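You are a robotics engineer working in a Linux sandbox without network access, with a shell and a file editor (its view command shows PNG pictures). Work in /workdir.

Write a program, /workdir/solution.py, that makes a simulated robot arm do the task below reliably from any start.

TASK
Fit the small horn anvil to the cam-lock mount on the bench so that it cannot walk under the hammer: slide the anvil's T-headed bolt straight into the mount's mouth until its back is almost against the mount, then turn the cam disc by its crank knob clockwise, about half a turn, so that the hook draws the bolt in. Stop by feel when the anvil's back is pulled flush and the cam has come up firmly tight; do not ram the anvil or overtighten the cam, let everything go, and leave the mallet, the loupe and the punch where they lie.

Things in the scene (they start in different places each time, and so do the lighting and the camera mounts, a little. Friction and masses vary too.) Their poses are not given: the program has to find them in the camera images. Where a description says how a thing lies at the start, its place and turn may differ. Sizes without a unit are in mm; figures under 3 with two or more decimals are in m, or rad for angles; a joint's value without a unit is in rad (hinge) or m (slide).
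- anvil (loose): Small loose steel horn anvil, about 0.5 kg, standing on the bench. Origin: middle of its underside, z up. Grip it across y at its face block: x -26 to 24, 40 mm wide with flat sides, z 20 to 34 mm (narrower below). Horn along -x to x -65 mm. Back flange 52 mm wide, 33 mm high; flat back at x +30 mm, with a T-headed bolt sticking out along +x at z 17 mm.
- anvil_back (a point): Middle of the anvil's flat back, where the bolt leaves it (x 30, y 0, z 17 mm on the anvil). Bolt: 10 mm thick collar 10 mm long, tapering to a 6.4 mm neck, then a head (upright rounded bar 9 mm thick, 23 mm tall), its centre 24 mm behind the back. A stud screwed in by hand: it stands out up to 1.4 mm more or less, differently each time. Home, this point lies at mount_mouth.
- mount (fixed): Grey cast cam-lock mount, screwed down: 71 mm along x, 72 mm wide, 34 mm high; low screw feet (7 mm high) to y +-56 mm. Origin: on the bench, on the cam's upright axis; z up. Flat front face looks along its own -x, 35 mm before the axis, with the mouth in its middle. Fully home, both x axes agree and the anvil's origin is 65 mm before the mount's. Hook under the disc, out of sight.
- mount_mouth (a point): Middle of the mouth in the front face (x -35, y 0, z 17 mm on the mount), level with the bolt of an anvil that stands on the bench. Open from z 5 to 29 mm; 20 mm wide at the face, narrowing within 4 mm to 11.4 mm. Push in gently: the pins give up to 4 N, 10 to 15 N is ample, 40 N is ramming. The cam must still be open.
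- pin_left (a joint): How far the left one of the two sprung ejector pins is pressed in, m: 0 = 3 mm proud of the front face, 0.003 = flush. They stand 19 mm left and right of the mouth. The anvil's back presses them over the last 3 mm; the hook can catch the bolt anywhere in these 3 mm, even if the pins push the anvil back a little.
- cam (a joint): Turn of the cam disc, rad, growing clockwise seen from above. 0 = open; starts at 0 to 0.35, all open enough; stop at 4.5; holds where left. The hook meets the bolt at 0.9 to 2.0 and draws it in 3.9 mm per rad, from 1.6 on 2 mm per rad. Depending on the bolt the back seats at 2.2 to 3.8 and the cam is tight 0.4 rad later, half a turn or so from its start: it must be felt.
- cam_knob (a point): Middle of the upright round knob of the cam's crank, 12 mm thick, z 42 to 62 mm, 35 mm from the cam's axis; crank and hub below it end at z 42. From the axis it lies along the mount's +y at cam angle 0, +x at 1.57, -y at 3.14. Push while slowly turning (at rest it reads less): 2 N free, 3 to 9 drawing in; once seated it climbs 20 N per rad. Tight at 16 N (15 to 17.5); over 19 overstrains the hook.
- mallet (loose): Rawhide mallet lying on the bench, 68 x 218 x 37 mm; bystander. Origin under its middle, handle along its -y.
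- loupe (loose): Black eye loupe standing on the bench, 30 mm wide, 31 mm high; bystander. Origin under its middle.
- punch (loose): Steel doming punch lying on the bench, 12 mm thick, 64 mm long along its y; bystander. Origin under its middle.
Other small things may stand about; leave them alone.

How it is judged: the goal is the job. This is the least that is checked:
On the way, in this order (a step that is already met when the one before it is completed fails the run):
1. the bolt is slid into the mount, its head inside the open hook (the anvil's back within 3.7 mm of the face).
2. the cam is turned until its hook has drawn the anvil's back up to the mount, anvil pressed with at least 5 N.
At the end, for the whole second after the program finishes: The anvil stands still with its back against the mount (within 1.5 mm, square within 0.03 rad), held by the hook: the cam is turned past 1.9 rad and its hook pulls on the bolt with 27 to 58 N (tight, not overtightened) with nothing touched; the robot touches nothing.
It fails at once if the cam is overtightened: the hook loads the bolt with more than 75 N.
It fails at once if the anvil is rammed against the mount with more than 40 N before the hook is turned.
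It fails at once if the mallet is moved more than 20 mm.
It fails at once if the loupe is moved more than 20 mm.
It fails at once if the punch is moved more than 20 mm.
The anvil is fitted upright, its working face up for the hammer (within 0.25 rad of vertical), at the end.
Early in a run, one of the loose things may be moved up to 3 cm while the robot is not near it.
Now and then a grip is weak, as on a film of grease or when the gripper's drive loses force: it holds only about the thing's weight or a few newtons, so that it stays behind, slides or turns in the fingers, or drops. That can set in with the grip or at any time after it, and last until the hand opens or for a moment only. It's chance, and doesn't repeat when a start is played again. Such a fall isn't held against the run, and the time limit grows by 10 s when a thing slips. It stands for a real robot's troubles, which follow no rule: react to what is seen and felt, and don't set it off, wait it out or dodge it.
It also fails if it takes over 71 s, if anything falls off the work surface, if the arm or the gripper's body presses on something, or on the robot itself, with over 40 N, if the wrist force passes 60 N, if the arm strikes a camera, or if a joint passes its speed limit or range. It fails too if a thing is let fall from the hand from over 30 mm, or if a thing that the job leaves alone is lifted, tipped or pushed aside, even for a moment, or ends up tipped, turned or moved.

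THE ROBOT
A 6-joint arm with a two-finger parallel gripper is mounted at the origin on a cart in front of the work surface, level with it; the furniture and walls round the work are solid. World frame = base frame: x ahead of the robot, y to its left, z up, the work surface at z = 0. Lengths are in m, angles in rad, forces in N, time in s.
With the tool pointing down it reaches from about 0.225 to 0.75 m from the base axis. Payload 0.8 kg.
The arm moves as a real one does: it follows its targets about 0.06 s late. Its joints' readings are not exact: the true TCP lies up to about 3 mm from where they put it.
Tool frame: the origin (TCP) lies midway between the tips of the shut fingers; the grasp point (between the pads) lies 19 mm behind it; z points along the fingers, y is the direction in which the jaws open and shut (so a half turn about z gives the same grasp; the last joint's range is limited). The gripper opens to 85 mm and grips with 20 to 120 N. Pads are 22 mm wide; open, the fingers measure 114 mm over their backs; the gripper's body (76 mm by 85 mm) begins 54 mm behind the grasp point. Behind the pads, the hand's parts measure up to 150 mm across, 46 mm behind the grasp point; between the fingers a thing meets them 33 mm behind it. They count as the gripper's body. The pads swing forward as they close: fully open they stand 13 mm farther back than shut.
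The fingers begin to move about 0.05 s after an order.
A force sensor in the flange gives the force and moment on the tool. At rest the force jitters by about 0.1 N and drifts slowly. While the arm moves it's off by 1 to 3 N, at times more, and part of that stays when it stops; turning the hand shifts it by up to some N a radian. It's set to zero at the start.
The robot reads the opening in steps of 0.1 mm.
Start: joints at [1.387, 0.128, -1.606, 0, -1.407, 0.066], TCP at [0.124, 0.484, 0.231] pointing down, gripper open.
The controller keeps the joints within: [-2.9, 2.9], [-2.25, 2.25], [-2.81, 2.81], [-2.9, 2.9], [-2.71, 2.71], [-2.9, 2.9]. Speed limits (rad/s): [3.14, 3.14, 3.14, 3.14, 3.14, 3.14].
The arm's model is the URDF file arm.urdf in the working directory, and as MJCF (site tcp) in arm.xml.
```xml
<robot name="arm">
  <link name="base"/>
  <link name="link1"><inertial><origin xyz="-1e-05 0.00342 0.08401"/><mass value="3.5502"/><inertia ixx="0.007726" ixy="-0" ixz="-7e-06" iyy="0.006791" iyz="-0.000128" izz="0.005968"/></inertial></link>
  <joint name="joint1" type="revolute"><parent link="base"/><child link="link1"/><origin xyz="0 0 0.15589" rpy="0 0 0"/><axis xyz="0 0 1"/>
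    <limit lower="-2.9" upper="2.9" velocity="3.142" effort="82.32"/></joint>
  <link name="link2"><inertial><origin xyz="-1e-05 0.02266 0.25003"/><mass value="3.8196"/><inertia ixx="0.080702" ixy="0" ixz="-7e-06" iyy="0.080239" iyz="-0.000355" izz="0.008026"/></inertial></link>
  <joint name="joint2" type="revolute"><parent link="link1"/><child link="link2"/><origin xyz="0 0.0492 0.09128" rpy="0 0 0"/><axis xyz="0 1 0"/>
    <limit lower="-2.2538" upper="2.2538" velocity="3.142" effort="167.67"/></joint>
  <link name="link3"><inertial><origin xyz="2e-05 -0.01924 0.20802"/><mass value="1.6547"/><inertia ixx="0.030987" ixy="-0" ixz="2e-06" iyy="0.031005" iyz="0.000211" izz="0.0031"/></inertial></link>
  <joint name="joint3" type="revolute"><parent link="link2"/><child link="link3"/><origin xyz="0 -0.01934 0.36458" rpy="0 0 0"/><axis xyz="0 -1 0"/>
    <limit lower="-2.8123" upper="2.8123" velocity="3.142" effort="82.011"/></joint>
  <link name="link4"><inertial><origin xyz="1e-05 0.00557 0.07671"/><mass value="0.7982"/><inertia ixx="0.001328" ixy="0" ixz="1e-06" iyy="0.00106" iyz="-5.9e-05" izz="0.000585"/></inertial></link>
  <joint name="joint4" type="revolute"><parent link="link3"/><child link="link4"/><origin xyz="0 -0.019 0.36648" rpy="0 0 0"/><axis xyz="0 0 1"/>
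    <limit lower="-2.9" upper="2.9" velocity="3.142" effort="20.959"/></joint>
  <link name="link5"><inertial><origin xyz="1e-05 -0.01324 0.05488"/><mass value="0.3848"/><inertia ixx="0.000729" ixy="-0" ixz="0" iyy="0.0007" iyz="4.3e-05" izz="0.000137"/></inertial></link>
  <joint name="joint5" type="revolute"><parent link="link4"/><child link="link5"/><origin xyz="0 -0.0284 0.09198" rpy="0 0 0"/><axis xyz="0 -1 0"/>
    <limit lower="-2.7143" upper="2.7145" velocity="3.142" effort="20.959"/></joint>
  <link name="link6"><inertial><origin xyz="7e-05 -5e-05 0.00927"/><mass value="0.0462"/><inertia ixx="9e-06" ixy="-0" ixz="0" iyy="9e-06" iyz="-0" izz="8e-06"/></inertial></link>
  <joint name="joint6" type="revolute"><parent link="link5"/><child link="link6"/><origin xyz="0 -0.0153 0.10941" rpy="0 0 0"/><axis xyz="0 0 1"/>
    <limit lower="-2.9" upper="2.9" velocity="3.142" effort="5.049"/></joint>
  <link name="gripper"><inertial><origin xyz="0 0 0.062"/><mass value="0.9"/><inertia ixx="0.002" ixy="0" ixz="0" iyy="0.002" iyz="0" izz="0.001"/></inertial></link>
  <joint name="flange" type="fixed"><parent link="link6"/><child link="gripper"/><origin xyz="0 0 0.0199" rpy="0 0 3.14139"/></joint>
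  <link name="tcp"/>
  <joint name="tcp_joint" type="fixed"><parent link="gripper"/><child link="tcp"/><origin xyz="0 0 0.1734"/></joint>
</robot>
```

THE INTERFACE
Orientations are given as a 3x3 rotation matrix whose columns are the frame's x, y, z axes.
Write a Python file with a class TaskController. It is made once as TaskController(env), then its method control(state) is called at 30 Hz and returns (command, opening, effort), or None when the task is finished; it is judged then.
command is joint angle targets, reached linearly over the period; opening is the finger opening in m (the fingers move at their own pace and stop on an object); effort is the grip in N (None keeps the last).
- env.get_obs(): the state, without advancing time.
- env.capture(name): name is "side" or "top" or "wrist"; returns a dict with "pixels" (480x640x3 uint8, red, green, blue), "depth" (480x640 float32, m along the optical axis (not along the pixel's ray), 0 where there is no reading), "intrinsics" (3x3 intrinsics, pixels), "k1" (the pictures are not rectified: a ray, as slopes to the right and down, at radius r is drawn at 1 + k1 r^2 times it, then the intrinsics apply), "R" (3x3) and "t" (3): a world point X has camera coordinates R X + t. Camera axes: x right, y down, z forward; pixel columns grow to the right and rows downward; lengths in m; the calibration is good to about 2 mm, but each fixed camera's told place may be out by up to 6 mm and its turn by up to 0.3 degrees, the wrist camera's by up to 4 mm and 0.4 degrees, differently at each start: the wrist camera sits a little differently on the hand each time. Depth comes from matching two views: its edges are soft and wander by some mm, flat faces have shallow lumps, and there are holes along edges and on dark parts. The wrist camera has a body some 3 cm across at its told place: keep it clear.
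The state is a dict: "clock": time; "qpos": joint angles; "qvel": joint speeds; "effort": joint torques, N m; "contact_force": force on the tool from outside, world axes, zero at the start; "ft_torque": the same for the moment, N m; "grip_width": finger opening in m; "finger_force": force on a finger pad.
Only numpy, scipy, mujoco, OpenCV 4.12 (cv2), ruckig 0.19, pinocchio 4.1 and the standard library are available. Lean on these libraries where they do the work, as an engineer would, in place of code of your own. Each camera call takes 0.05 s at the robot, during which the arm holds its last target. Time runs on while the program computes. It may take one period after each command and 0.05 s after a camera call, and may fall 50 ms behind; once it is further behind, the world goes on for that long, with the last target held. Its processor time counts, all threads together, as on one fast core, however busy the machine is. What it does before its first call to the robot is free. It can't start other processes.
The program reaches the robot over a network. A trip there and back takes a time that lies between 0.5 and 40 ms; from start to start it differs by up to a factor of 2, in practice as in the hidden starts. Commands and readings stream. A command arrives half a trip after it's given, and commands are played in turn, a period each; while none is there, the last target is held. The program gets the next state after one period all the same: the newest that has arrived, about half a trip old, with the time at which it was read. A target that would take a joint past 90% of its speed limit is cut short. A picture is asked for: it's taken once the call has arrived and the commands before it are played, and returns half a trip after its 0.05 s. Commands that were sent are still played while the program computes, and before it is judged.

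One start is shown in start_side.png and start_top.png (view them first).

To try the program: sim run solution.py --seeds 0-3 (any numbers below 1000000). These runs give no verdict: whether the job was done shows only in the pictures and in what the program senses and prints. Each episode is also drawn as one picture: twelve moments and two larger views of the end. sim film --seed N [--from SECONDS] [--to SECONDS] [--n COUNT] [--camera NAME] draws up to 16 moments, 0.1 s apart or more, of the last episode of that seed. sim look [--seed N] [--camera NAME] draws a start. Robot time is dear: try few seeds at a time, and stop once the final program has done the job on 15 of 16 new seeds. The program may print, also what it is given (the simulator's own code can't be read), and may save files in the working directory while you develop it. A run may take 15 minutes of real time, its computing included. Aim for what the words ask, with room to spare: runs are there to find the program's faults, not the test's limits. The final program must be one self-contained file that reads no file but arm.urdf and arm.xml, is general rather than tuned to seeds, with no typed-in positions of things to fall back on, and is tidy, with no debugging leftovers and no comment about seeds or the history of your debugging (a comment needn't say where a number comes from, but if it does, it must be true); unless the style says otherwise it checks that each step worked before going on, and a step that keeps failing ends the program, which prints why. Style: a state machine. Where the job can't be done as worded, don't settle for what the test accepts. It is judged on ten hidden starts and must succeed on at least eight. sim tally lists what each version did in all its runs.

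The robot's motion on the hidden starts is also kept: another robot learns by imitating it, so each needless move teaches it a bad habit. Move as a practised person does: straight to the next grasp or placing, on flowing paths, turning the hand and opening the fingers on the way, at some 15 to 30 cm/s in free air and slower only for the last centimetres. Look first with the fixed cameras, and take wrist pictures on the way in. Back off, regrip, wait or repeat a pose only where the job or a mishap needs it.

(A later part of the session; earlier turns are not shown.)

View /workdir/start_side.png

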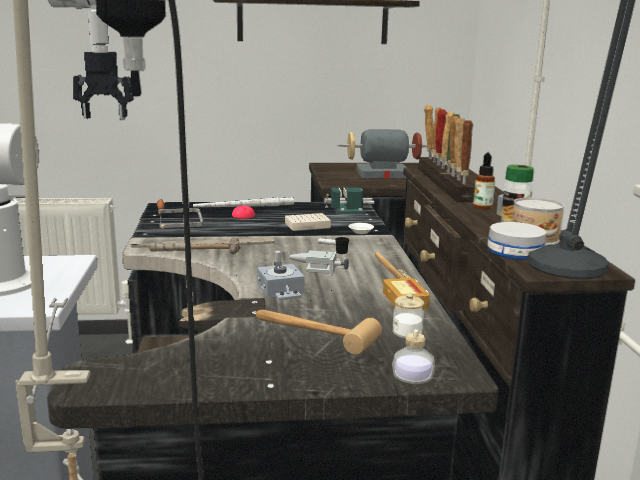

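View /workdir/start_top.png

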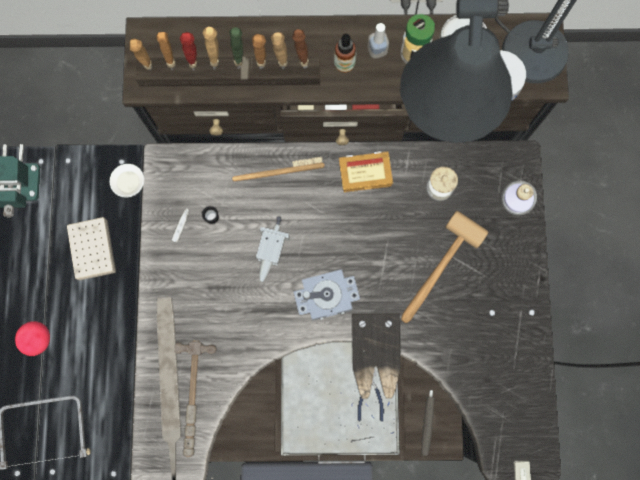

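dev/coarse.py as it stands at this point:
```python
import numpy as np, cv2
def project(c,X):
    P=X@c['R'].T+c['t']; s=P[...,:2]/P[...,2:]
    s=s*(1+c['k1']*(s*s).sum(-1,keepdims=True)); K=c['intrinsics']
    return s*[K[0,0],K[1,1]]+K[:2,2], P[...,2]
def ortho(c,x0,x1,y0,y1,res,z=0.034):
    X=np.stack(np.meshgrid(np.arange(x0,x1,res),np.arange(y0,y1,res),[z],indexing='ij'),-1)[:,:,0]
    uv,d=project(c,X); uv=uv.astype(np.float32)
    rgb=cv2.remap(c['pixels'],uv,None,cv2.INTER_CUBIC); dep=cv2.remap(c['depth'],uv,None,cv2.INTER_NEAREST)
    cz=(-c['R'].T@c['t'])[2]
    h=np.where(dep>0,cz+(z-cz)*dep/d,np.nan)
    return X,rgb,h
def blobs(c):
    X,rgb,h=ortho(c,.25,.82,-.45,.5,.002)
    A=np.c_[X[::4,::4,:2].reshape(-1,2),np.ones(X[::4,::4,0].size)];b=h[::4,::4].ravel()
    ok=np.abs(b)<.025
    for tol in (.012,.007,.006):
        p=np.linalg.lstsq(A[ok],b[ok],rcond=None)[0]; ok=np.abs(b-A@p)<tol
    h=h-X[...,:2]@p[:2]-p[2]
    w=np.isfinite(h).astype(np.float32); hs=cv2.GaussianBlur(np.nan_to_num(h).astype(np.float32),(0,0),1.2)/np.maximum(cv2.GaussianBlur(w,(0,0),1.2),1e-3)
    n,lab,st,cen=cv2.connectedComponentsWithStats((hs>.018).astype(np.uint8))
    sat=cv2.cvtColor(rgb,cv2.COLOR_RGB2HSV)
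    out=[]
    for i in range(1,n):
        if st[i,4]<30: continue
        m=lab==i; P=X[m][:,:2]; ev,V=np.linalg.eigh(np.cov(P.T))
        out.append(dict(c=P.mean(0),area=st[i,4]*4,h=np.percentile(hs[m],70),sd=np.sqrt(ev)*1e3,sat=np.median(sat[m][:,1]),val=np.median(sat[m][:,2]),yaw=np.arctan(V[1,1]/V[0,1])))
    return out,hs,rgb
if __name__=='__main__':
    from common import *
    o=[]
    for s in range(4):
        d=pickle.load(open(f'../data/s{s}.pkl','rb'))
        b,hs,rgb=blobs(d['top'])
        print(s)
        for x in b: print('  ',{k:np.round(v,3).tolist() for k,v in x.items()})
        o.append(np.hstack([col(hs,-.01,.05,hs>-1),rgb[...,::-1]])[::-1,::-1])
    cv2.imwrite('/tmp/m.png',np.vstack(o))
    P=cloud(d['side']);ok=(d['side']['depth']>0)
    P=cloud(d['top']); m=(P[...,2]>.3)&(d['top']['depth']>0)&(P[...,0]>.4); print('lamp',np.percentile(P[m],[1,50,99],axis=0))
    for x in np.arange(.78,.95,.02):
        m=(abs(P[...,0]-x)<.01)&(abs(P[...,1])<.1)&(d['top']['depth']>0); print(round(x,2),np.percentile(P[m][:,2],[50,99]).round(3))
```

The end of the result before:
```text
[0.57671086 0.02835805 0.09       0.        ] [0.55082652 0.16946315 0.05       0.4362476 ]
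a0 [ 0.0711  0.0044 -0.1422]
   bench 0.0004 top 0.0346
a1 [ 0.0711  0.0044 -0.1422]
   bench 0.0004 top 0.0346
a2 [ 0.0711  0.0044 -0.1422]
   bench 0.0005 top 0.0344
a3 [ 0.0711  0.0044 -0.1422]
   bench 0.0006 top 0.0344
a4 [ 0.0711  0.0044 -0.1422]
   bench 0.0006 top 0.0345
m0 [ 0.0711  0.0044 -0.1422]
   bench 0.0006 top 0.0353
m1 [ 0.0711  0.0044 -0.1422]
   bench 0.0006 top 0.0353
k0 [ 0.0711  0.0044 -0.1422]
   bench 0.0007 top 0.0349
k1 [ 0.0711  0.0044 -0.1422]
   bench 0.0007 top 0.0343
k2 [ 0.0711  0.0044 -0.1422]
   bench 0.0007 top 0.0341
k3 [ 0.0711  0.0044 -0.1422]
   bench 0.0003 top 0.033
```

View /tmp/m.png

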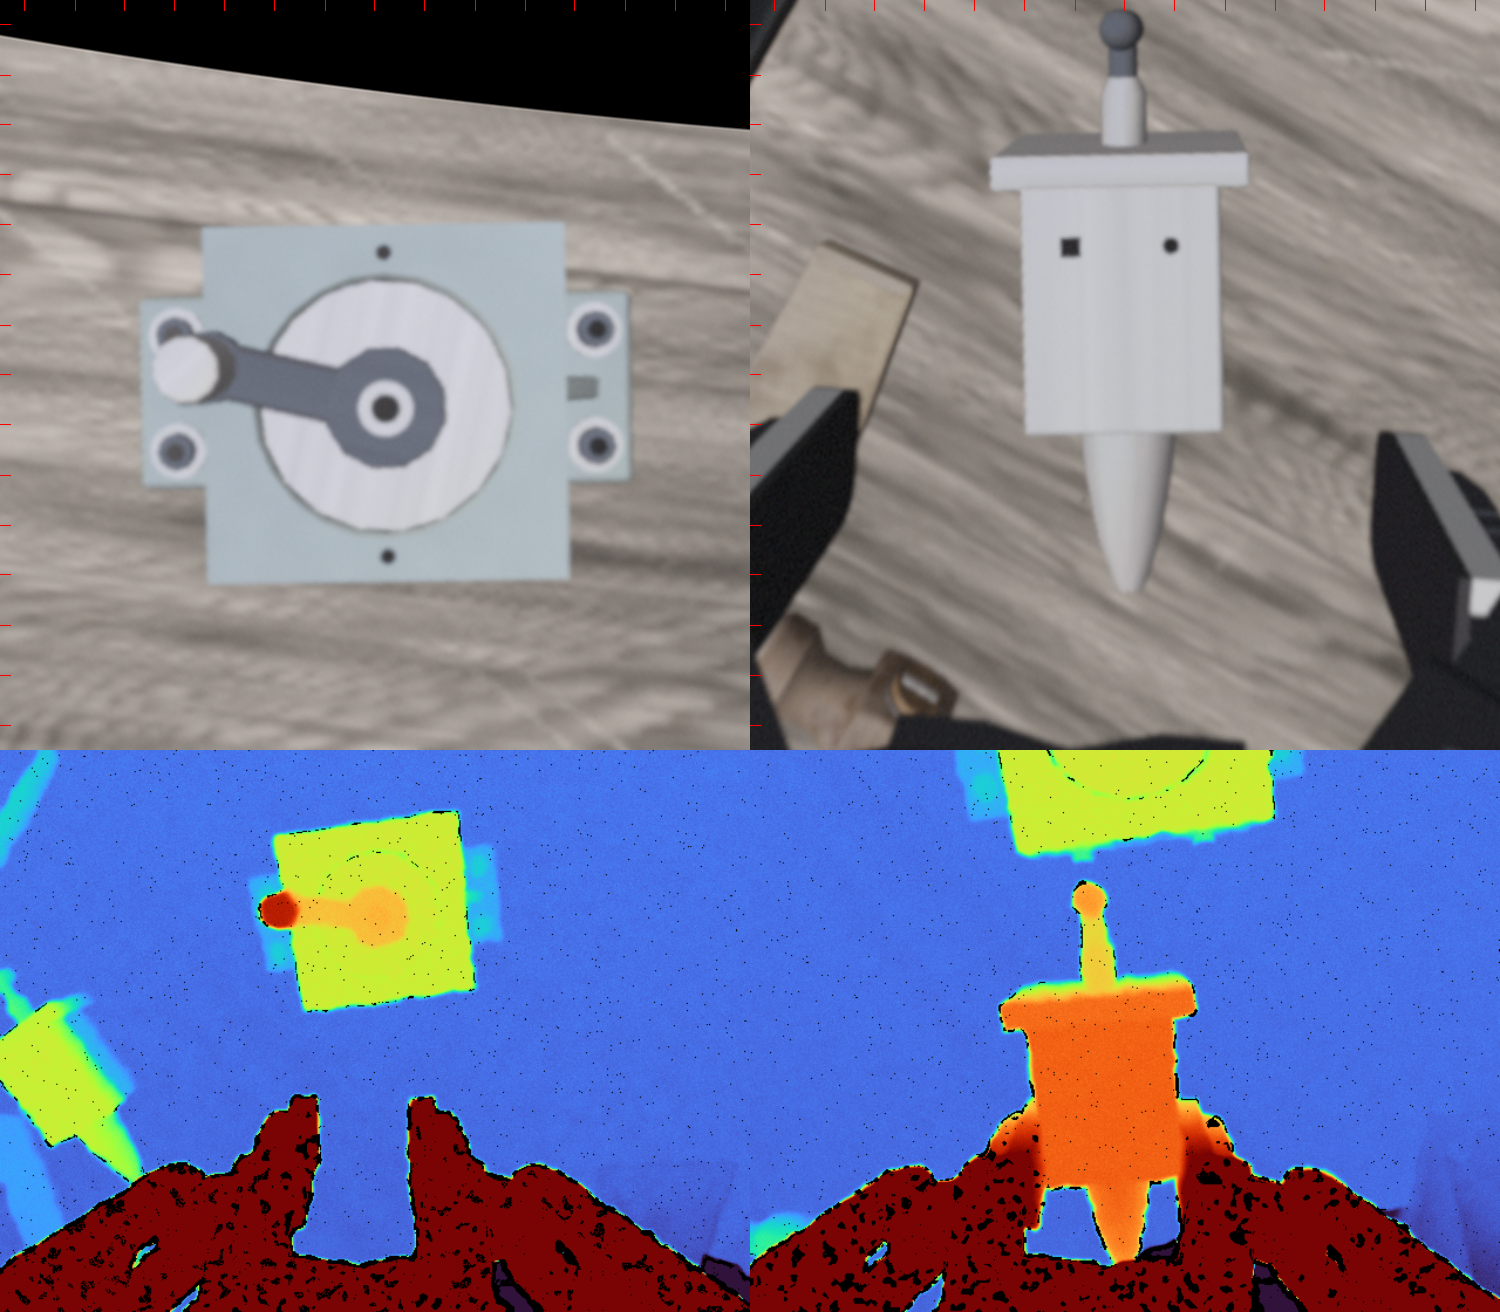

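```bash
cd /workdir; rm pics/look_*; for s in $(seq 10 33); do sim look --seed $s --camera top; done > /tmp/l.txt; python -c "
import cv2,numpy as np
fs=[l.split()[-1] for l in open('/tmp/l.txt')]
ims=[cv2.imread(f)[110:390,90:520].copy() for f in fs]
for i,m in enumerate(ims): cv2.putText(m,str(10+i),(5,20),0,.7,(0,255,255),2)
cv2.imwrite('/tmp/m.png',np.vstack([np.hstack(ims[i:i+4]) for i in range(0,24,4)]))
"
```

View /tmp/m.png

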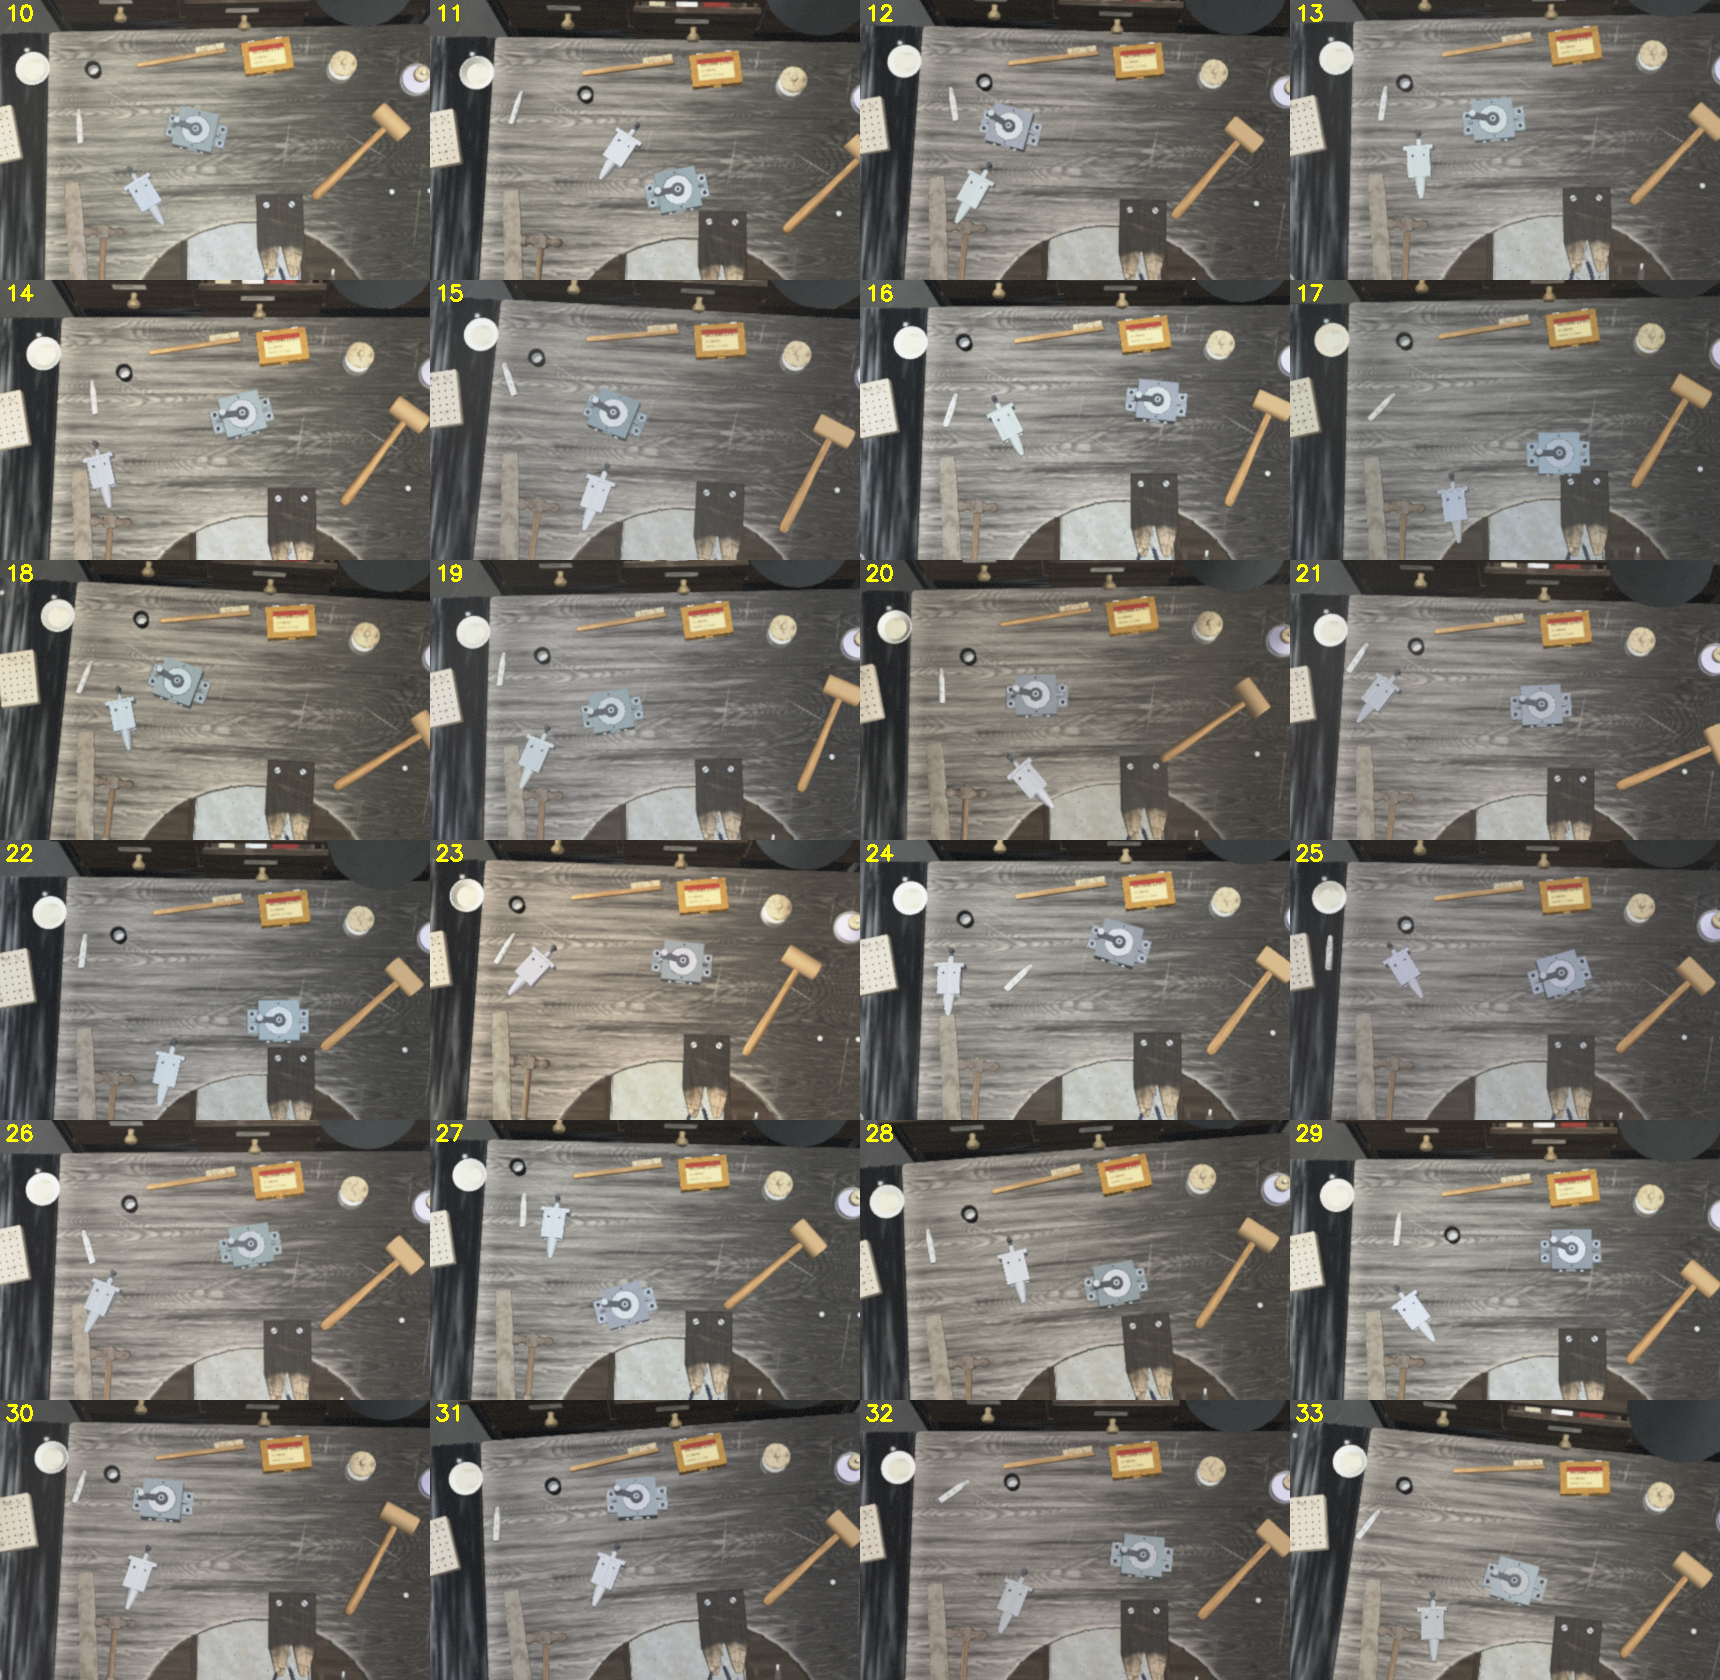

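```bash
cd /workdir; cat > solution.py <<'E'
"""Fit the horn anvil to the cam-lock mount and tighten the cam by feel.

A pose is (x, y, z, yaw): everything stands upright and the hand always points down, with its x axis
(the side that carries the wrist camera) at that yaw. Units are m, rad, N and s.
"""
from collections import Counter, deque
from enum import Enum, auto

import cv2
import mujoco
import numpy as np
import ruckig
from numpy.lib.stride_tricks import sliding_window_view
from scipy.interpolate import BPoly, make_interp_spline
from scipy.spatial.transform import Rotation

cv2.setNumThreads(1)

DT = 1 / 30

# Geometry of the parts.
TOP = 0.034              # height of the anvil's face and of the mount
FACE_X = -0.035          # the mount's front face, in the mount's frame
HOME_X = -0.065          # the seated anvil's origin, in the mount's frame
BOLT_TIP = 0.060         # reach of the longest bolt from the anvil's origin
CRANK = 0.035            # distance of the knob from the cam's axis
KNOB_TOP = 0.062
KNOB_RADIUS = 0.006
FLANGE_TO_TCP = 0.1734
WRIST_RANGE = 2.8        # usable range of the last joint

# Handling.
GRASP = np.array([0.004, 0.0, 0.014, 0.0])  # the hand in the anvil's frame, at its centre of mass
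GRIP = 80.0
OPEN_FOR_ANVIL = 0.060
OPEN_FOR_KNOB = 0.034
CAGE = 0.016             # finger opening that leaves the knob free to turn between the pads
LOOK_Z = 0.070           # hand height for the picture before a grasp
CLEAR_Z = 0.076          # hand height that clears the knob
KNOB_Z = 0.049           # hand height while cranking
LOW_LIFT = 0.022         # carrying height that clears the punch and the mount's feet
HIGH_LIFT = 0.075        # carrying height that clears the loupe and the knob
STANDOFF_X = -0.112      # where the carry ends, in the mount's frame
ENTRY_X = -0.098         # where the anvil is set down and the slide begins
PUSH_FORCE = 11.0
TIGHT_FORCE = 16.0
BUMP_FORCE = 18.0        # a force this large in free air is a collision
MAX_TRIES = 4


class Failure(Exception):
    """The job cannot be finished; the message says why."""


# ---------------------------------------------------------------- poses

def wrap(angle, period=2 * np.pi):
    return (angle + period / 2) % period - period / 2


def turn(yaw):
    c, s = np.cos(yaw), np.sin(yaw)
    return np.array([[c, -s, 0.0], [s, c, 0.0], [0.0, 0.0, 1.0]])


def place(frame, points):
    """World coordinates of points given in a frame."""
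    return np.asarray(points) @ turn(frame[3]).T + frame[:3]


def compose(frame, local):
    return np.r_[place(frame, local[:3]), frame[3] + local[3]]


def relative(frame, pose):
    """A pose as seen from a frame."""
    return np.r_[(pose[:3] - frame[:3]) @ turn(frame[3]), wrap(pose[3] - frame[3])]


def raised(pose, z):
    return np.array([pose[0], pose[1], z, pose[3]])


def grid(xs, ys, z):
    return np.stack(np.meshgrid(xs, ys, [z], indexing="ij"), -1)[:, :, 0]


# ---------------------------------------------------------------- perception

class Shape:
    """What the cameras see of a part from above: its edges and its flat top. Built from mm."""

    def __init__(self, lines, faces, rough_lines, ring=None):
        self.edges, self.normals = self._sample(lines)
        if ring:
            angles = np.linspace(0, 2 * np.pi, 40, endpoint=False)
            spokes = np.c_[np.cos(angles), np.sin(angles), 0 * angles]
            self.ring = spokes * ring / 1000 + [0, 0, TOP], spokes
        else:
            self.ring = np.empty((0, 3)), np.empty((0, 3))
        rough, rough_normals = self._sample(rough_lines)
        self.outline = np.vstack([self.edges, rough])[::2]
        self.outline_normals = np.vstack([self.normals, rough_normals])[::2]
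        self.face = np.vstack([grid(np.arange(x0, x1 + 1, 2), np.arange(y0, y1 + 1, 2), 1000 * TOP).reshape(-1, 3)
                               for x0, x1, y0, y1 in faces]) / 1000

    @staticmethod
    def _sample(lines):
        """Points and outward normals of anticlockwise lines (x0, y0, x1, y1, z) and their mirror images in y."""
        points, normals = [np.empty((0, 3))], [np.empty((0, 3))]
        for x0, y0, x1, y1, z in lines:
            length = np.hypot(x1 - x0, y1 - y0)
            line = np.linspace([x0, y0, z], [x1, y1, z], int(length / 2) + 1) / 1000
            normal = np.tile([(y1 - y0) / length, (x0 - x1) / length, 0], (len(line), 1))
            points += [line, line * [1, -1, 1]]
            normals += [normal, normal * [1, -1, 1]]
        return np.vstack(points), np.vstack(normals)


ANVIL = Shape(lines=[(21, 20, -24, 20, 34), (-26, 18.5, -26, 11, 34), (30, 7, 30, 24, 33),
                     (28.5, 26, 25.5, 26, 33), (24, 24.5, 24, 22, 33)],
              faces=[(-21, 19, -15, 15)],
              rough_lines=[(-30, 9, -45, 7.5, 27), (-47, 7, -62, 3, 27)])
MOUNT = Shape(lines=[(34, 36, -33, 36, 34), (-35, 34, -35, 1, 34), (36, 1, 36, 34, 34)],
              faces=[(-31, -27, -31, 31), (28, 32, -31, 31), (-25, 26, -32, -28), (-25, -15, 28, 32)],
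              rough_lines=[], ring=25.2)


class Picture:
    """A calibrated colour and depth picture that is sampled at world points."""

    def __init__(self, shot):
        self.pixels, self.depth = shot["pixels"], shot["depth"]
        self.intrinsics, self.k1 = shot["intrinsics"], shot["k1"]
        self.R, self.t = shot["R"], shot["t"]
        self.eye = -self.R.T @ self.t
        self.bench = np.zeros(3)  # apparent bench plane: height = bench @ (x, y, 1)

    def sample(self, points):
        """Colour and surface height (NaN if unknown) seen along the rays through a 2-D array of points."""
        local = points @ self.R.T + self.t
        slopes = local[..., :2] / local[..., 2:]
        radius2 = slopes[..., :1] ** 2 + slopes[..., 1:] ** 2
        pixel = slopes * (1 + self.k1 * radius2) * np.diag(self.intrinsics)[:2] + self.intrinsics[:2, 2]
        pixel = np.where(radius2 < 2, pixel, -9).astype(np.float32)
        colour = cv2.remap(self.pixels, pixel, None, cv2.INTER_LINEAR, borderMode=cv2.BORDER_REPLICATE)
        depth = cv2.remap(self.depth, pixel, None, cv2.INTER_NEAREST)
        height = self.eye[2] + (points[..., 2] - self.eye[2]) * depth / local[..., 2]
        height -= points[..., :2] @ self.bench[:2] + self.bench[2]
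        return colour.astype(np.float32), np.where(depth > 0, height, np.nan).astype(np.float32)

    def at_height(self, points, z):
        """Where the rays through the points cross the height z."""
        return self.eye + (points - self.eye) * ((z - self.eye[2]) / (points[..., 2] - self.eye[2]))[..., None]

    def level(self, points):
        """Fit the bench among the points, so that heights count from it."""
        height = self.sample(points)[1].ravel()
        terms = np.c_[points[..., :2].reshape(-1, 2), np.ones(height.size)]
        plane = np.zeros(3)
        for tolerance in (0.025, 0.012, 0.007, 0.006):
            near = np.abs(height - terms @ plane) < tolerance
            plane = np.linalg.lstsq(terms[near], height[near], rcond=None)[0]
        self.bench = self.bench + plane


def smooth(image, sigma):
    """Gaussian blur that fills small NaN holes."""
    weight = cv2.GaussianBlur(np.isfinite(image).astype(np.float32), (0, 0), sigma)
    total = cv2.GaussianBlur(np.nan_to_num(image), (0, 0), sigma)
    return np.where(weight > 0.05, total / np.maximum(weight, 0.05), np.nan).astype(np.float32)


def gradient(image):
    return cv2.Sobel(image, cv2.CV_32F, 0, 1) / 8, cv2.Sobel(image, cv2.CV_32F, 1, 0) / 8


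def match(picture, shape, guess, reach, swing):
    """Search within `reach` and `swing` of a guess for the pose whose outline lies on colour edges and on
    steps in height. Returns the pose and a score from 0 to 2."""
    cell, directions = 0.0015, 16
    shifts = int(reach / cell)
    half = shifts + 48
    steps = np.arange(-half, half + 1) * cell
    top = guess[2] + TOP
    colour, height = picture.sample(grid(guess[0] + steps, guess[1] + steps, top))
    height = smooth(height, 0.8)
    visible = cv2.erode((height < top + 0.02).astype(np.uint8), np.ones((3, 3), np.uint8))
    colour_x, colour_y = gradient(cv2.GaussianBlur(colour, (0, 0), 0.6))
    step_x, step_y = gradient(np.clip((np.nan_to_num(height) - top + 0.028) / 0.022, 0, 1).astype(np.float32))
    evidence = []
    for angle in np.arange(directions) * 2 * np.pi / directions:
        c, s = np.float32(np.cos(angle)), np.float32(np.sin(angle))
        contrast = cv2.transform(np.abs(c * colour_x + s * colour_y), np.ones((1, 3)) / 3)
        evidence.append(visible * (np.minimum(contrast / 16, 1) + np.clip(-(c * step_x + s * step_y) / 0.25, -1, 1)))
    windows = sliding_window_view(np.array(evidence), (2 * shifts + 1,) * 2, axis=(1, 2))

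    best_score, best = -np.inf, guess
    for yaw in guess[3] + np.linspace(-swing, swing, 2 * int(swing / 0.04) + 1):
        points = picture.at_height(place(np.r_[guess[:3], yaw], shape.outline), top)
        rows, columns = np.clip(np.rint((points[:, :2] - guess[:2]) / cell).astype(int) + 48, 0, 96).T
        facing = yaw + np.arctan2(shape.outline_normals[:, 1], shape.outline_normals[:, 0])
        scores = windows[np.rint(facing / (2 * np.pi) * directions).astype(int) % directions, rows, columns].mean(0)
        if scores.max() > best_score:
            shift = np.array(np.unravel_index(scores.argmax(), scores.shape)) - shifts
            best_score, best = scores.max(), np.r_[guess[:2] + shift * cell, guess[2], yaw]
    return best, best_score


def fit_top(picture, shape, pose):
    """The pose moved along the line of sight onto the part's top as seen in depth, and that top's slope."""
    points = place(pose, shape.face)
    height = picture.sample(points[None])[1][0]
    near = np.abs(height - points[:, 2]) < 0.02
    terms = np.c_[shape.face[:, :2], np.ones(len(points))]
    for tolerance in (0.004, 0.0015):
        if near.sum() < 40:
            return None, None
        plane = np.linalg.lstsq(terms[near], height[near], rcond=None)[0]
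        near = np.abs(height - terms @ plane) < tolerance
    level = np.median(height[near]) if shape is MOUNT else plane[2]
    centre = picture.at_height(pose[:3] + [0, 0, TOP], level)
    return np.r_[centre - [0, 0, TOP], pose[3]], plane[:2]


def fit_edges(picture, shape, pose, span):
    """Fit the pose to the colour edges within `span` of the shape's; None if too few of them agree."""
    offsets = np.arange(-span, span, 0.00015)
    points = place(pose, shape.edges)
    normals = shape.normals @ turn(pose[3]).T
    colour, height = picture.sample(points[:, None] + offsets[:, None] * normals[:, None])
    contrast = np.linalg.norm(np.gradient(cv2.GaussianBlur(colour, (9, 1), 1.5), axis=1), axis=2)
    # The top's own edge is the innermost strong one: beyond it lie those of the side faces.
    peaks = (contrast >= cv2.dilate(contrast, np.ones((1, 5), np.uint8))) & \
            (contrast > np.maximum(0.4 * contrast.max(1, keepdims=True), 1.5))
    peaks[:, [0, -1]] = False
    found = peaks.any(1) & (np.abs(height[:, 0] - points[:, 2]) < 0.006) & np.isfinite(height[:, -1])
    error = offsets[peaks.argmax(1)]
    terms = np.c_[normals[:, :2], np.cross(points - pose[:3], normals)[:, 2]]
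    damping = np.diag([0.01, 0.01, 1e-6])
    step = np.zeros(3)
    for scale in (0.002, 0.001, 0.0005, 0.0003, 0.0003):
        weighted = terms.T * found / (1 + ((error - terms @ step) / scale) ** 2) ** 2
        step = np.linalg.solve(weighted @ terms + damping, weighted @ error)
    if (found & (np.abs(error - terms @ step) < 0.0008)).sum() < 25:
        return None
    return pose + [step[0], step[1], 0, step[2]]


def locate(picture, shape, guess, reach, swing):
    """Accurate pose of a part in a wrist picture and the slope of its top; (None, None) if it is not there."""
    pose, score = match(picture, shape, guess, reach, swing)
    slope = None
    if score < 0.4:
        return None, None
    for span in (0.004, 0.002):
        pose, slope = fit_top(picture, shape, pose)
        pose = None if pose is None else fit_edges(picture, shape, pose, span)
        if pose is None:
            return None, None
    return pose, slope


def locate_knob(picture, guess):
    """Centre of the knob's top near a guess, or None."""
    steps = np.arange(-0.018, 0.018, 0.0004)
    points = grid(guess[0] + steps, guess[1] + steps, guess[2])
    height = smooth(picture.sample(points)[1], 1.0)
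    count, labels, stats, _ = cv2.connectedComponentsWithStats((np.abs(height - guess[2]) < 0.005).astype(np.uint8))
    fill = stats[:, cv2.CC_STAT_AREA] * 0.0004 ** 2 / (np.pi * KNOB_RADIUS ** 2)
    discs = [labels == i for i in range(1, count) if 0.5 < fill[i] < 1.6 and stats[i, 2:4].max() < 42]
    tops = [picture.at_height(points[disc].mean(0), np.median(height[disc])) for disc in discs]
    return min(tops, key=lambda top: np.linalg.norm(top - guess), default=None)


def crank_direction(picture, mount):
    """World direction of the dark crank across the bright cam disc."""
    angles = np.linspace(0, 2 * np.pi, 72, endpoint=False)
    spokes = np.c_[np.cos(angles), np.sin(angles), 0 * angles]
    colour, _ = picture.sample(mount[:3] + [0, 0, 0.038] + np.linspace(0.015, 0.022, 5)[:, None, None] * spokes)
    brightness = colour.mean((0, 2))
    darkness = np.maximum((np.median(brightness) + brightness.min()) / 2 - brightness, 0)
    return np.arctan2(*(darkness @ spokes)[1::-1])


class Bench:
    """Map of the bench within the arm's reach: what stands on it, and where it ends."""
    CELL = 0.002
    POINTS = grid(np.arange(0.22, 0.84, CELL), np.arange(-0.5, 0.5, CELL), TOP)

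    def __init__(self, picture):
        picture.level(self.POINTS[::4, ::4])
        self.picture = picture
        self.colour, height = picture.sample(self.POINTS)
        self.height = smooth(height, 1.2)
        self.void = ~(self.height > -0.012)
        self.blocked = np.zeros_like(self.void)
        self._mark(picture, self.POINTS, self.height, 0.016, np.inf)

    def _cells(self, points):
        index = np.rint((points[..., :2] - self.POINTS[0, 0, :2]) / self.CELL).astype(int)
        return tuple(np.clip(index[..., k], 0, self.POINTS.shape[k] - 1) for k in (0, 1))

    def _mark(self, picture, points, height, low, high):
        seen = (height > low) & (height < high)
        self.blocked[self._cells(picture.at_height(points[seen], height[seen]))] = True

    def find_parts(self):
        """Rough poses of the anvil and the mount: the grey blobs of their height that fit their outlines best."""
        count, labels, stats, centres = cv2.connectedComponentsWithStats((self.height > 0.018).astype(np.uint8))
        anvils, mounts = [], []
        for i in range(1, count):
            area = stats[i, cv2.CC_STAT_AREA] * self.CELL ** 2
            if not 0.0018 < area < 0.009:
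                continue
            blob = labels == i
            colour = np.median(self.colour[blob], axis=0)
            if np.ptp(colour) > 0.3 * colour.max() or not 0.026 < np.percentile(self.height[blob], 70) < 0.046:
                continue
            guess = np.r_[self.POINTS[0, 0, :2] + centres[i, ::-1] * self.CELL, 0, 0]
            if area < 0.0046:
                anvils.append(match(self.picture, ANVIL, guess, 0.014, np.pi))
            if area > 0.0038:
                mounts.append(match(self.picture, MOUNT, guess, 0.012, np.pi / 4))
        anvil, anvil_score = max(anvils, key=lambda found: found[1], default=(None, 0))
        mount, mount_score = max(mounts, key=lambda found: found[1], default=(None, 0))
        if mount is not None:
            # The body is square; the open crank, which lies near the mount's +y, tells its front.
            by_crank = crank_direction(self.picture, mount) - np.pi / 2 + 0.17
            mount[3] = wrap(by_crank + wrap(mount[3] - by_crank, np.pi / 2))
        return anvil if anvil_score > 0.7 else None, mount if mount_score > 0.7 else None

    def update(self, picture, hand=None):
        """Add what a later picture shows standing on the bench, ignoring the robot above it."""
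        if hand is None:
            picture.level(self.POINTS[::4, ::4])
            points = self.POINTS
        else:
            row, column = self._cells(hand)
            points = self.POINTS[max(row - 75, 0):row + 75, max(column - 75, 0):column + 75]
        height = smooth(picture.sample(points)[1], 1.2)
        robot = cv2.dilate((height > 0.045).astype(np.uint8), np.ones((11, 11), np.uint8))
        self._mark(picture, points, np.where(robot, np.nan, height), 0.016, 0.045)

    def erase(self, anvil):
        """Take the anvil itself off the map."""
        outline = place(anvil, [[0.066, 0.014, 0], [0.036, 0.036, 0], [-0.034, 0.032, 0], [-0.076, 0.012, 0],
                                [-0.076, -0.012, 0], [-0.034, -0.032, 0], [0.036, -0.036, 0], [0.066, -0.014, 0]])
        mask = np.zeros(self.blocked.shape, np.uint8)
        cv2.fillConvexPoly(mask, np.c_[self._cells(outline)[::-1]].astype(np.int32), 1)
        self.blocked &= mask == 0

    def supports(self, anvil):
        """Whether the anvil would stand safely here."""
        return not self.void[self._cells(place(anvil, [[-0.02, -0.02, 0], [-0.02, 0.02, 0], [0, 0, 0]]))].any()

    def plan_carry(self, start, goal):
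        """A short curve for the anvil, as poses on the bench, and the lift it needs. It goes low and round
        things if it can, so that a slipping anvil has little way to fall."""
        blocked = cv2.morphologyEx(self.blocked.astype(np.uint8), cv2.MORPH_CLOSE, np.ones((3, 3), np.uint8))
        blocked = cv2.morphologyEx(blocked, cv2.MORPH_OPEN, np.ones((2, 2), np.uint8))
        room = cv2.distanceTransform(1 - blocked, cv2.DIST_L2, 5) * self.CELL
        chord = goal[:2] - start[:2]
        length = np.linalg.norm(chord)
        bulges = np.linspace(-0.9, 0.9, 19) * length
        first, second = (b.reshape(-1, 1) * [-chord[1], chord[0]] / max(length, 1e-6)
                         for b in np.meshgrid(bulges, bulges))
        controls = np.array([start[:2] + 0 * first, start[:2] + chord / 4 + first,
                             goal[:2] - chord / 4 + second, goal[:2] + 0 * second])
        along = np.linspace(0, 1, 31)
        paths = BPoly(controls[:, None], [0, 1])(along)
        yaws = start[3] + wrap(goal[3] - start[3]) * along
        heading = np.c_[np.cos(yaws), np.sin(yaws)][:, None]
        # Discs (x, radius) that cover the horn, the body with the fingers, and the bolt.
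        discs = ((-0.054, 0.013), (-0.032, 0.02), (0.002, 0.04), (0.05, 0.01))
        clearance = np.min([room[self._cells(paths + x * heading)] - radius for x, radius in discs], axis=0)
        strides = np.linalg.norm(np.diff(paths, axis=0), axis=2)
        risk = 2 * self.void[self._cells(paths)] + 8 * np.maximum(1 - clearance / 0.022, 0) ** 2
        cost = (strides * (1 + risk[1:])).sum(0)
        cost[clearance.min(0) < min(0.012, clearance[0, 0] - 0.002, clearance[-1, 0] - 0.002)] = np.inf
        low = np.isfinite(cost.min())
        path = paths[:, cost.argmin() if low else len(cost) // 2]
        return np.c_[path, 0 * yaws, yaws], LOW_LIFT if low else HIGH_LIFT


# ---------------------------------------------------------------- motion

class Arm:
    """Kinematics of the arm with the hand pointing down."""

    def __init__(self):
        self.model = mujoco.MjModel.from_xml_path("arm.xml")
        self.data = mujoco.MjData(self.model)
        self.site = self.model.site("tcp").id

    def frame(self, joints):
        self.data.qpos[:] = joints
        mujoco.mj_kinematics(self.model, self.data)
        return self.data.site_xpos[self.site].copy(), self.data.site_xmat[self.site].reshape(3, 3).copy()

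    def pose(self, joints):
        position, rotation = self.frame(joints)
        return np.r_[position, np.arctan2(rotation[1, 0], rotation[0, 0])]

    def solve(self, pose, joints):
        wanted = turn(pose[3]) * [1, -1, -1]
        jacobian = np.zeros((6, 6))
        for _ in range(3):
            position, rotation = self.frame(joints)
            mujoco.mj_comPos(self.model, self.data)
            mujoco.mj_jacSite(self.model, self.data, jacobian[:3], jacobian[3:], self.site)
            error = np.r_[pose[:3] - position, Rotation.from_matrix(wanted @ rotation.T).as_rotvec()]
            joints = joints + np.linalg.solve(jacobian.T @ jacobian + 1e-6 * np.eye(6), jacobian.T @ error)
        return joints


class Stroke:
    """A jerk-limited displacement of the hand from rest to rest, along a line or through a row of poses."""
    ACCELERATION, JERK = 0.9, 6.0
    YAW_RATE, YAW_ACCELERATION, YAW_JERK = 1.8, 6.0, 40.0

    def __init__(self, poses, speed):
        poses = np.asarray(poses) - poses[0]
        strides = np.linalg.norm(np.diff(poses[:, :3], axis=0), axis=1) + 1e-7
        length, angle = strides.sum(), abs(poses[-1, 3]) + 1e-7
        self.curve = make_interp_spline(np.r_[0, strides.cumsum()] / length, poses, k=min(3, len(poses) - 1))
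        request = ruckig.InputParameter(1)
        request.target_position = [1.0]
        request.max_velocity = [min(speed / length, self.YAW_RATE / angle, 10)]
        request.max_acceleration = [min(self.ACCELERATION / length, self.YAW_ACCELERATION / angle, 100)]
        request.max_jerk = [min(self.JERK / length, self.YAW_JERK / angle, 1000)]
        self.profile = ruckig.Trajectory(1)
        ruckig.Ruckig(1).calculate(request, self.profile)
        self.time = 0.0

    @property
    def time_left(self):
        return self.profile.duration - self.time

    def advance(self, dt):
        before = self.curve(self.profile.at_time(self.time)[0][0])
        self.time = min(self.time + dt, self.profile.duration)
        return self.curve(self.profile.at_time(self.time)[0][0]) - before


class Motion:
    """The commanded pose of the hand. Strokes that overlap in time add up, which rounds the corners."""

    def __init__(self, pose):
        self.pose, self.goal = pose.copy(), pose.copy()
        self.strokes = []

    @property
    def time_left(self):
        return max((stroke.time_left for stroke in self.strokes), default=0.0)

    def to(self, goal, speed):
        return self.along(np.array([self.goal, goal]), speed)

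    def along(self, poses, speed):
        self.strokes.append(Stroke(poses, speed))
        self.goal = self.goal + poses[-1] - poses[0]
        return self.strokes[-1]

    def shift(self, step):
        self.pose, self.goal = self.pose + step, self.goal + step

    def advance(self, dt):
        self.pose = self.pose + sum(stroke.advance(dt) for stroke in self.strokes)
        self.strokes = [stroke for stroke in self.strokes if stroke.time_left > 1e-9]

    def stop(self):
        self.strokes, self.goal = [], self.pose.copy()

E
cat > dev/tp.py <<'E'
import sys,time; sys.path.insert(0,'/workdir')
import pickle, numpy as np, cv2
import solution as S
np.set_printoptions(precision=4,suppress=True)
om=S.match
def m2(*a):
    t=time.time(); r=om(*a); print('     match',r[0],round(float(r[1]),2),f'{(time.time()-t)*1e3:.0f}ms'); return r
S.match=m2
for s in range(4):
    d=pickle.load(open(f'/workdir/data/s{s}.pkl','rb')); t=time.time()
    b=S.Bench(S.Picture(d['top'])); t1=time.time(); a,m=b.find_parts(); t2=time.time()
    b.erase(a); p,l=b.plan_carry(a,S.compose(m,[S.STANDOFF_X,0,0,0]))
    print(s,a,m,l,t1-t,t2-t1,time.time()-t2)
    if s==2: A,M=a,m
log,pics=pickle.load(open('/workdir/data/ex_641.pkl','rb'))
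for n,c in pics.items():
    P=S.Picture(c); t=time.time()
    if n[0]=='a': print(n,S.locate(P,S.ANVIL,A,.045,.6),time.time()-t)
    if n[0]=='m': 
        a,sl=S.locate(P,S.ANVIL,c['p']-[0,0,.014,0],.02,.25); print(n,S.relative(c['p'],a),sl,time.time()-t)
    if n[0] in 'mk':
        print(n,S.locate(P,S.MOUNT,M,.02,.15),time.time()-t, 'knob',S.locate_knob(P,S.place(M,[.006,.034,.062])))
E
python dev/tp.py
```

```text
     match [ 0.5164  0.0738  0.     -0.2067] 1.19 11ms
     match [ 0.6548  0.0621  0.     -0.3222] 1.38 16ms
     match [ 0.7068 -0.3986  0.     -0.6042] 0.76 18ms
0 [ 0.6548  0.0621  0.     -0.3222] [ 0.5164  0.0738  0.     -0.2067] 0.075 0.04953479766845703 0.056031227111816406 0.005647420883178711
     match [0.5158 0.1577 0.     0.1611] 1.24 18ms
     match [ 0.6074 -0.0447  0.      0.1653] 0.84 8ms
     match [ 0.6984 -0.3962  0.      3.1013] 0.74 15ms
1 [0.5158 0.1577 0.     0.1611] [ 0.6074 -0.0447  0.      0.1653] 0.022 0.03405451774597168 0.051911354064941406 0.004316091537475586
     match [0.5532 0.1708 0.     0.5236] 1.46 27ms
     match [0.6432 0.0255 0.     0.1653] 1.05 13ms
     match [ 0.7093 -0.4048  0.     -3.0208] 0.78 21ms
2 [0.5532 0.1708 0.     0.5236] [0.6432 0.0255 0.     0.1653] 0.022 0.0338902473449707 0.07577037811279297 0.006342172622680664
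     match [ 0.5341  0.0799  0.     -0.443 ] 1.4 16ms
     match [ 0.6447 -0.018   0.     -0.248 ] 0.91 7ms
     match [ 0.71   -0.4047  0.      2.6583] 0.74 15ms
3 [ 0.5341  0.0799  0.     -0.443 ] [ 0.6447 -0.018   0.     -0.248 ] 0.022 0.03024768829345703 0.0482175350189209 0.0041921138763427734
     match [0.5637 0.1768 0.     0.5236] 1.82 17ms
a0 (array([0.563 , 0.1771, 0.0008, 0.53  ]), array([ 0.0063, -0.009 ])) 0.022040128707885742
     match [0.5637 0.1768 0.     0.5236] 1.82 15ms
a1 (array([0.5629, 0.1773, 0.0008, 0.5281]), array([ 0.007 , -0.0037])) 0.018760204315185547
     match [0.5637 0.1768 0.     0.5236] 1.81 15ms
a2 (array([0.5627, 0.1771, 0.0008, 0.5282]), array([ 0.0042, -0.0021])) 0.01914811134338379
     match [0.5637 0.1768 0.     0.5236] 1.73 15ms
a3 (array([0.5627, 0.1767, 0.0008, 0.531 ]), array([ 0.0123, -0.0015])) 0.01965475082397461
     match [0.5637 0.1768 0.     0.5236] 1.57 16ms
a4 (array([0.563 , 0.1766, 0.0008, 0.5192]), array([ 0.0087, -0.0064])) 0.019400358200073242
     match [0.5317 0.0299 0.071  0.0833] 1.54 8ms
m0 [ 0.0143  0.0011 -0.014   0.079 ] [-0.0062  0.0027] 0.011734962463378906
     match [0.6372 0.0225 0.     0.1153] 0.81 6ms
m0 (array([0.6378, 0.0236, 0.0012, 0.1349]), array([-0.0006, -0.002 ])) 0.022859811782836914 knob None
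     match [0.5317 0.0299 0.02   0.0833] 1.51 7ms
m1 [ 0.0139  0.001  -0.0144  0.081 ] [-0.0057  0.0009] 0.010853052139282227
     match [0.6372 0.024  0.     0.1653] 0.71 6ms
m1 (array([0.6375, 0.0236, 0.0012, 0.1352]), array([ 0.0043, -0.0022])) 0.02194976806640625 knob None
     match [0.6387 0.024  0.     0.1153] 1.43 7ms
k0 (array([0.638 , 0.0235, 0.0012, 0.1358]), array([0.0059, 0.001 ])) 0.011330842971801758 knob [0.6416 0.0574 0.0634]
     match [0.6417 0.0225 0.     0.1653] 0.72 6ms
k1 (array([0.6403, 0.0219, 0.0007, 0.1301]), array([0.0065, 0.0052])) 0.011027812957763672 knob [0.6439 0.058  0.0627]
     match [0.6417 0.0255 0.     0.2653] 0.66 7ms
k2 (array([0.6404, 0.022 , 0.0007, 0.1312]), array([ 0.0124, -0.0041])) 0.011262178421020508 knob [0.6446 0.0581 0.0627]
     match [0.6402 0.0255 0.     0.1653] 1.0 7ms
k3 (array([0.6405, 0.0255, 0.001 , 0.1361]), array([0.0088, 0.0083])) 0.012404203414916992 knob None
```

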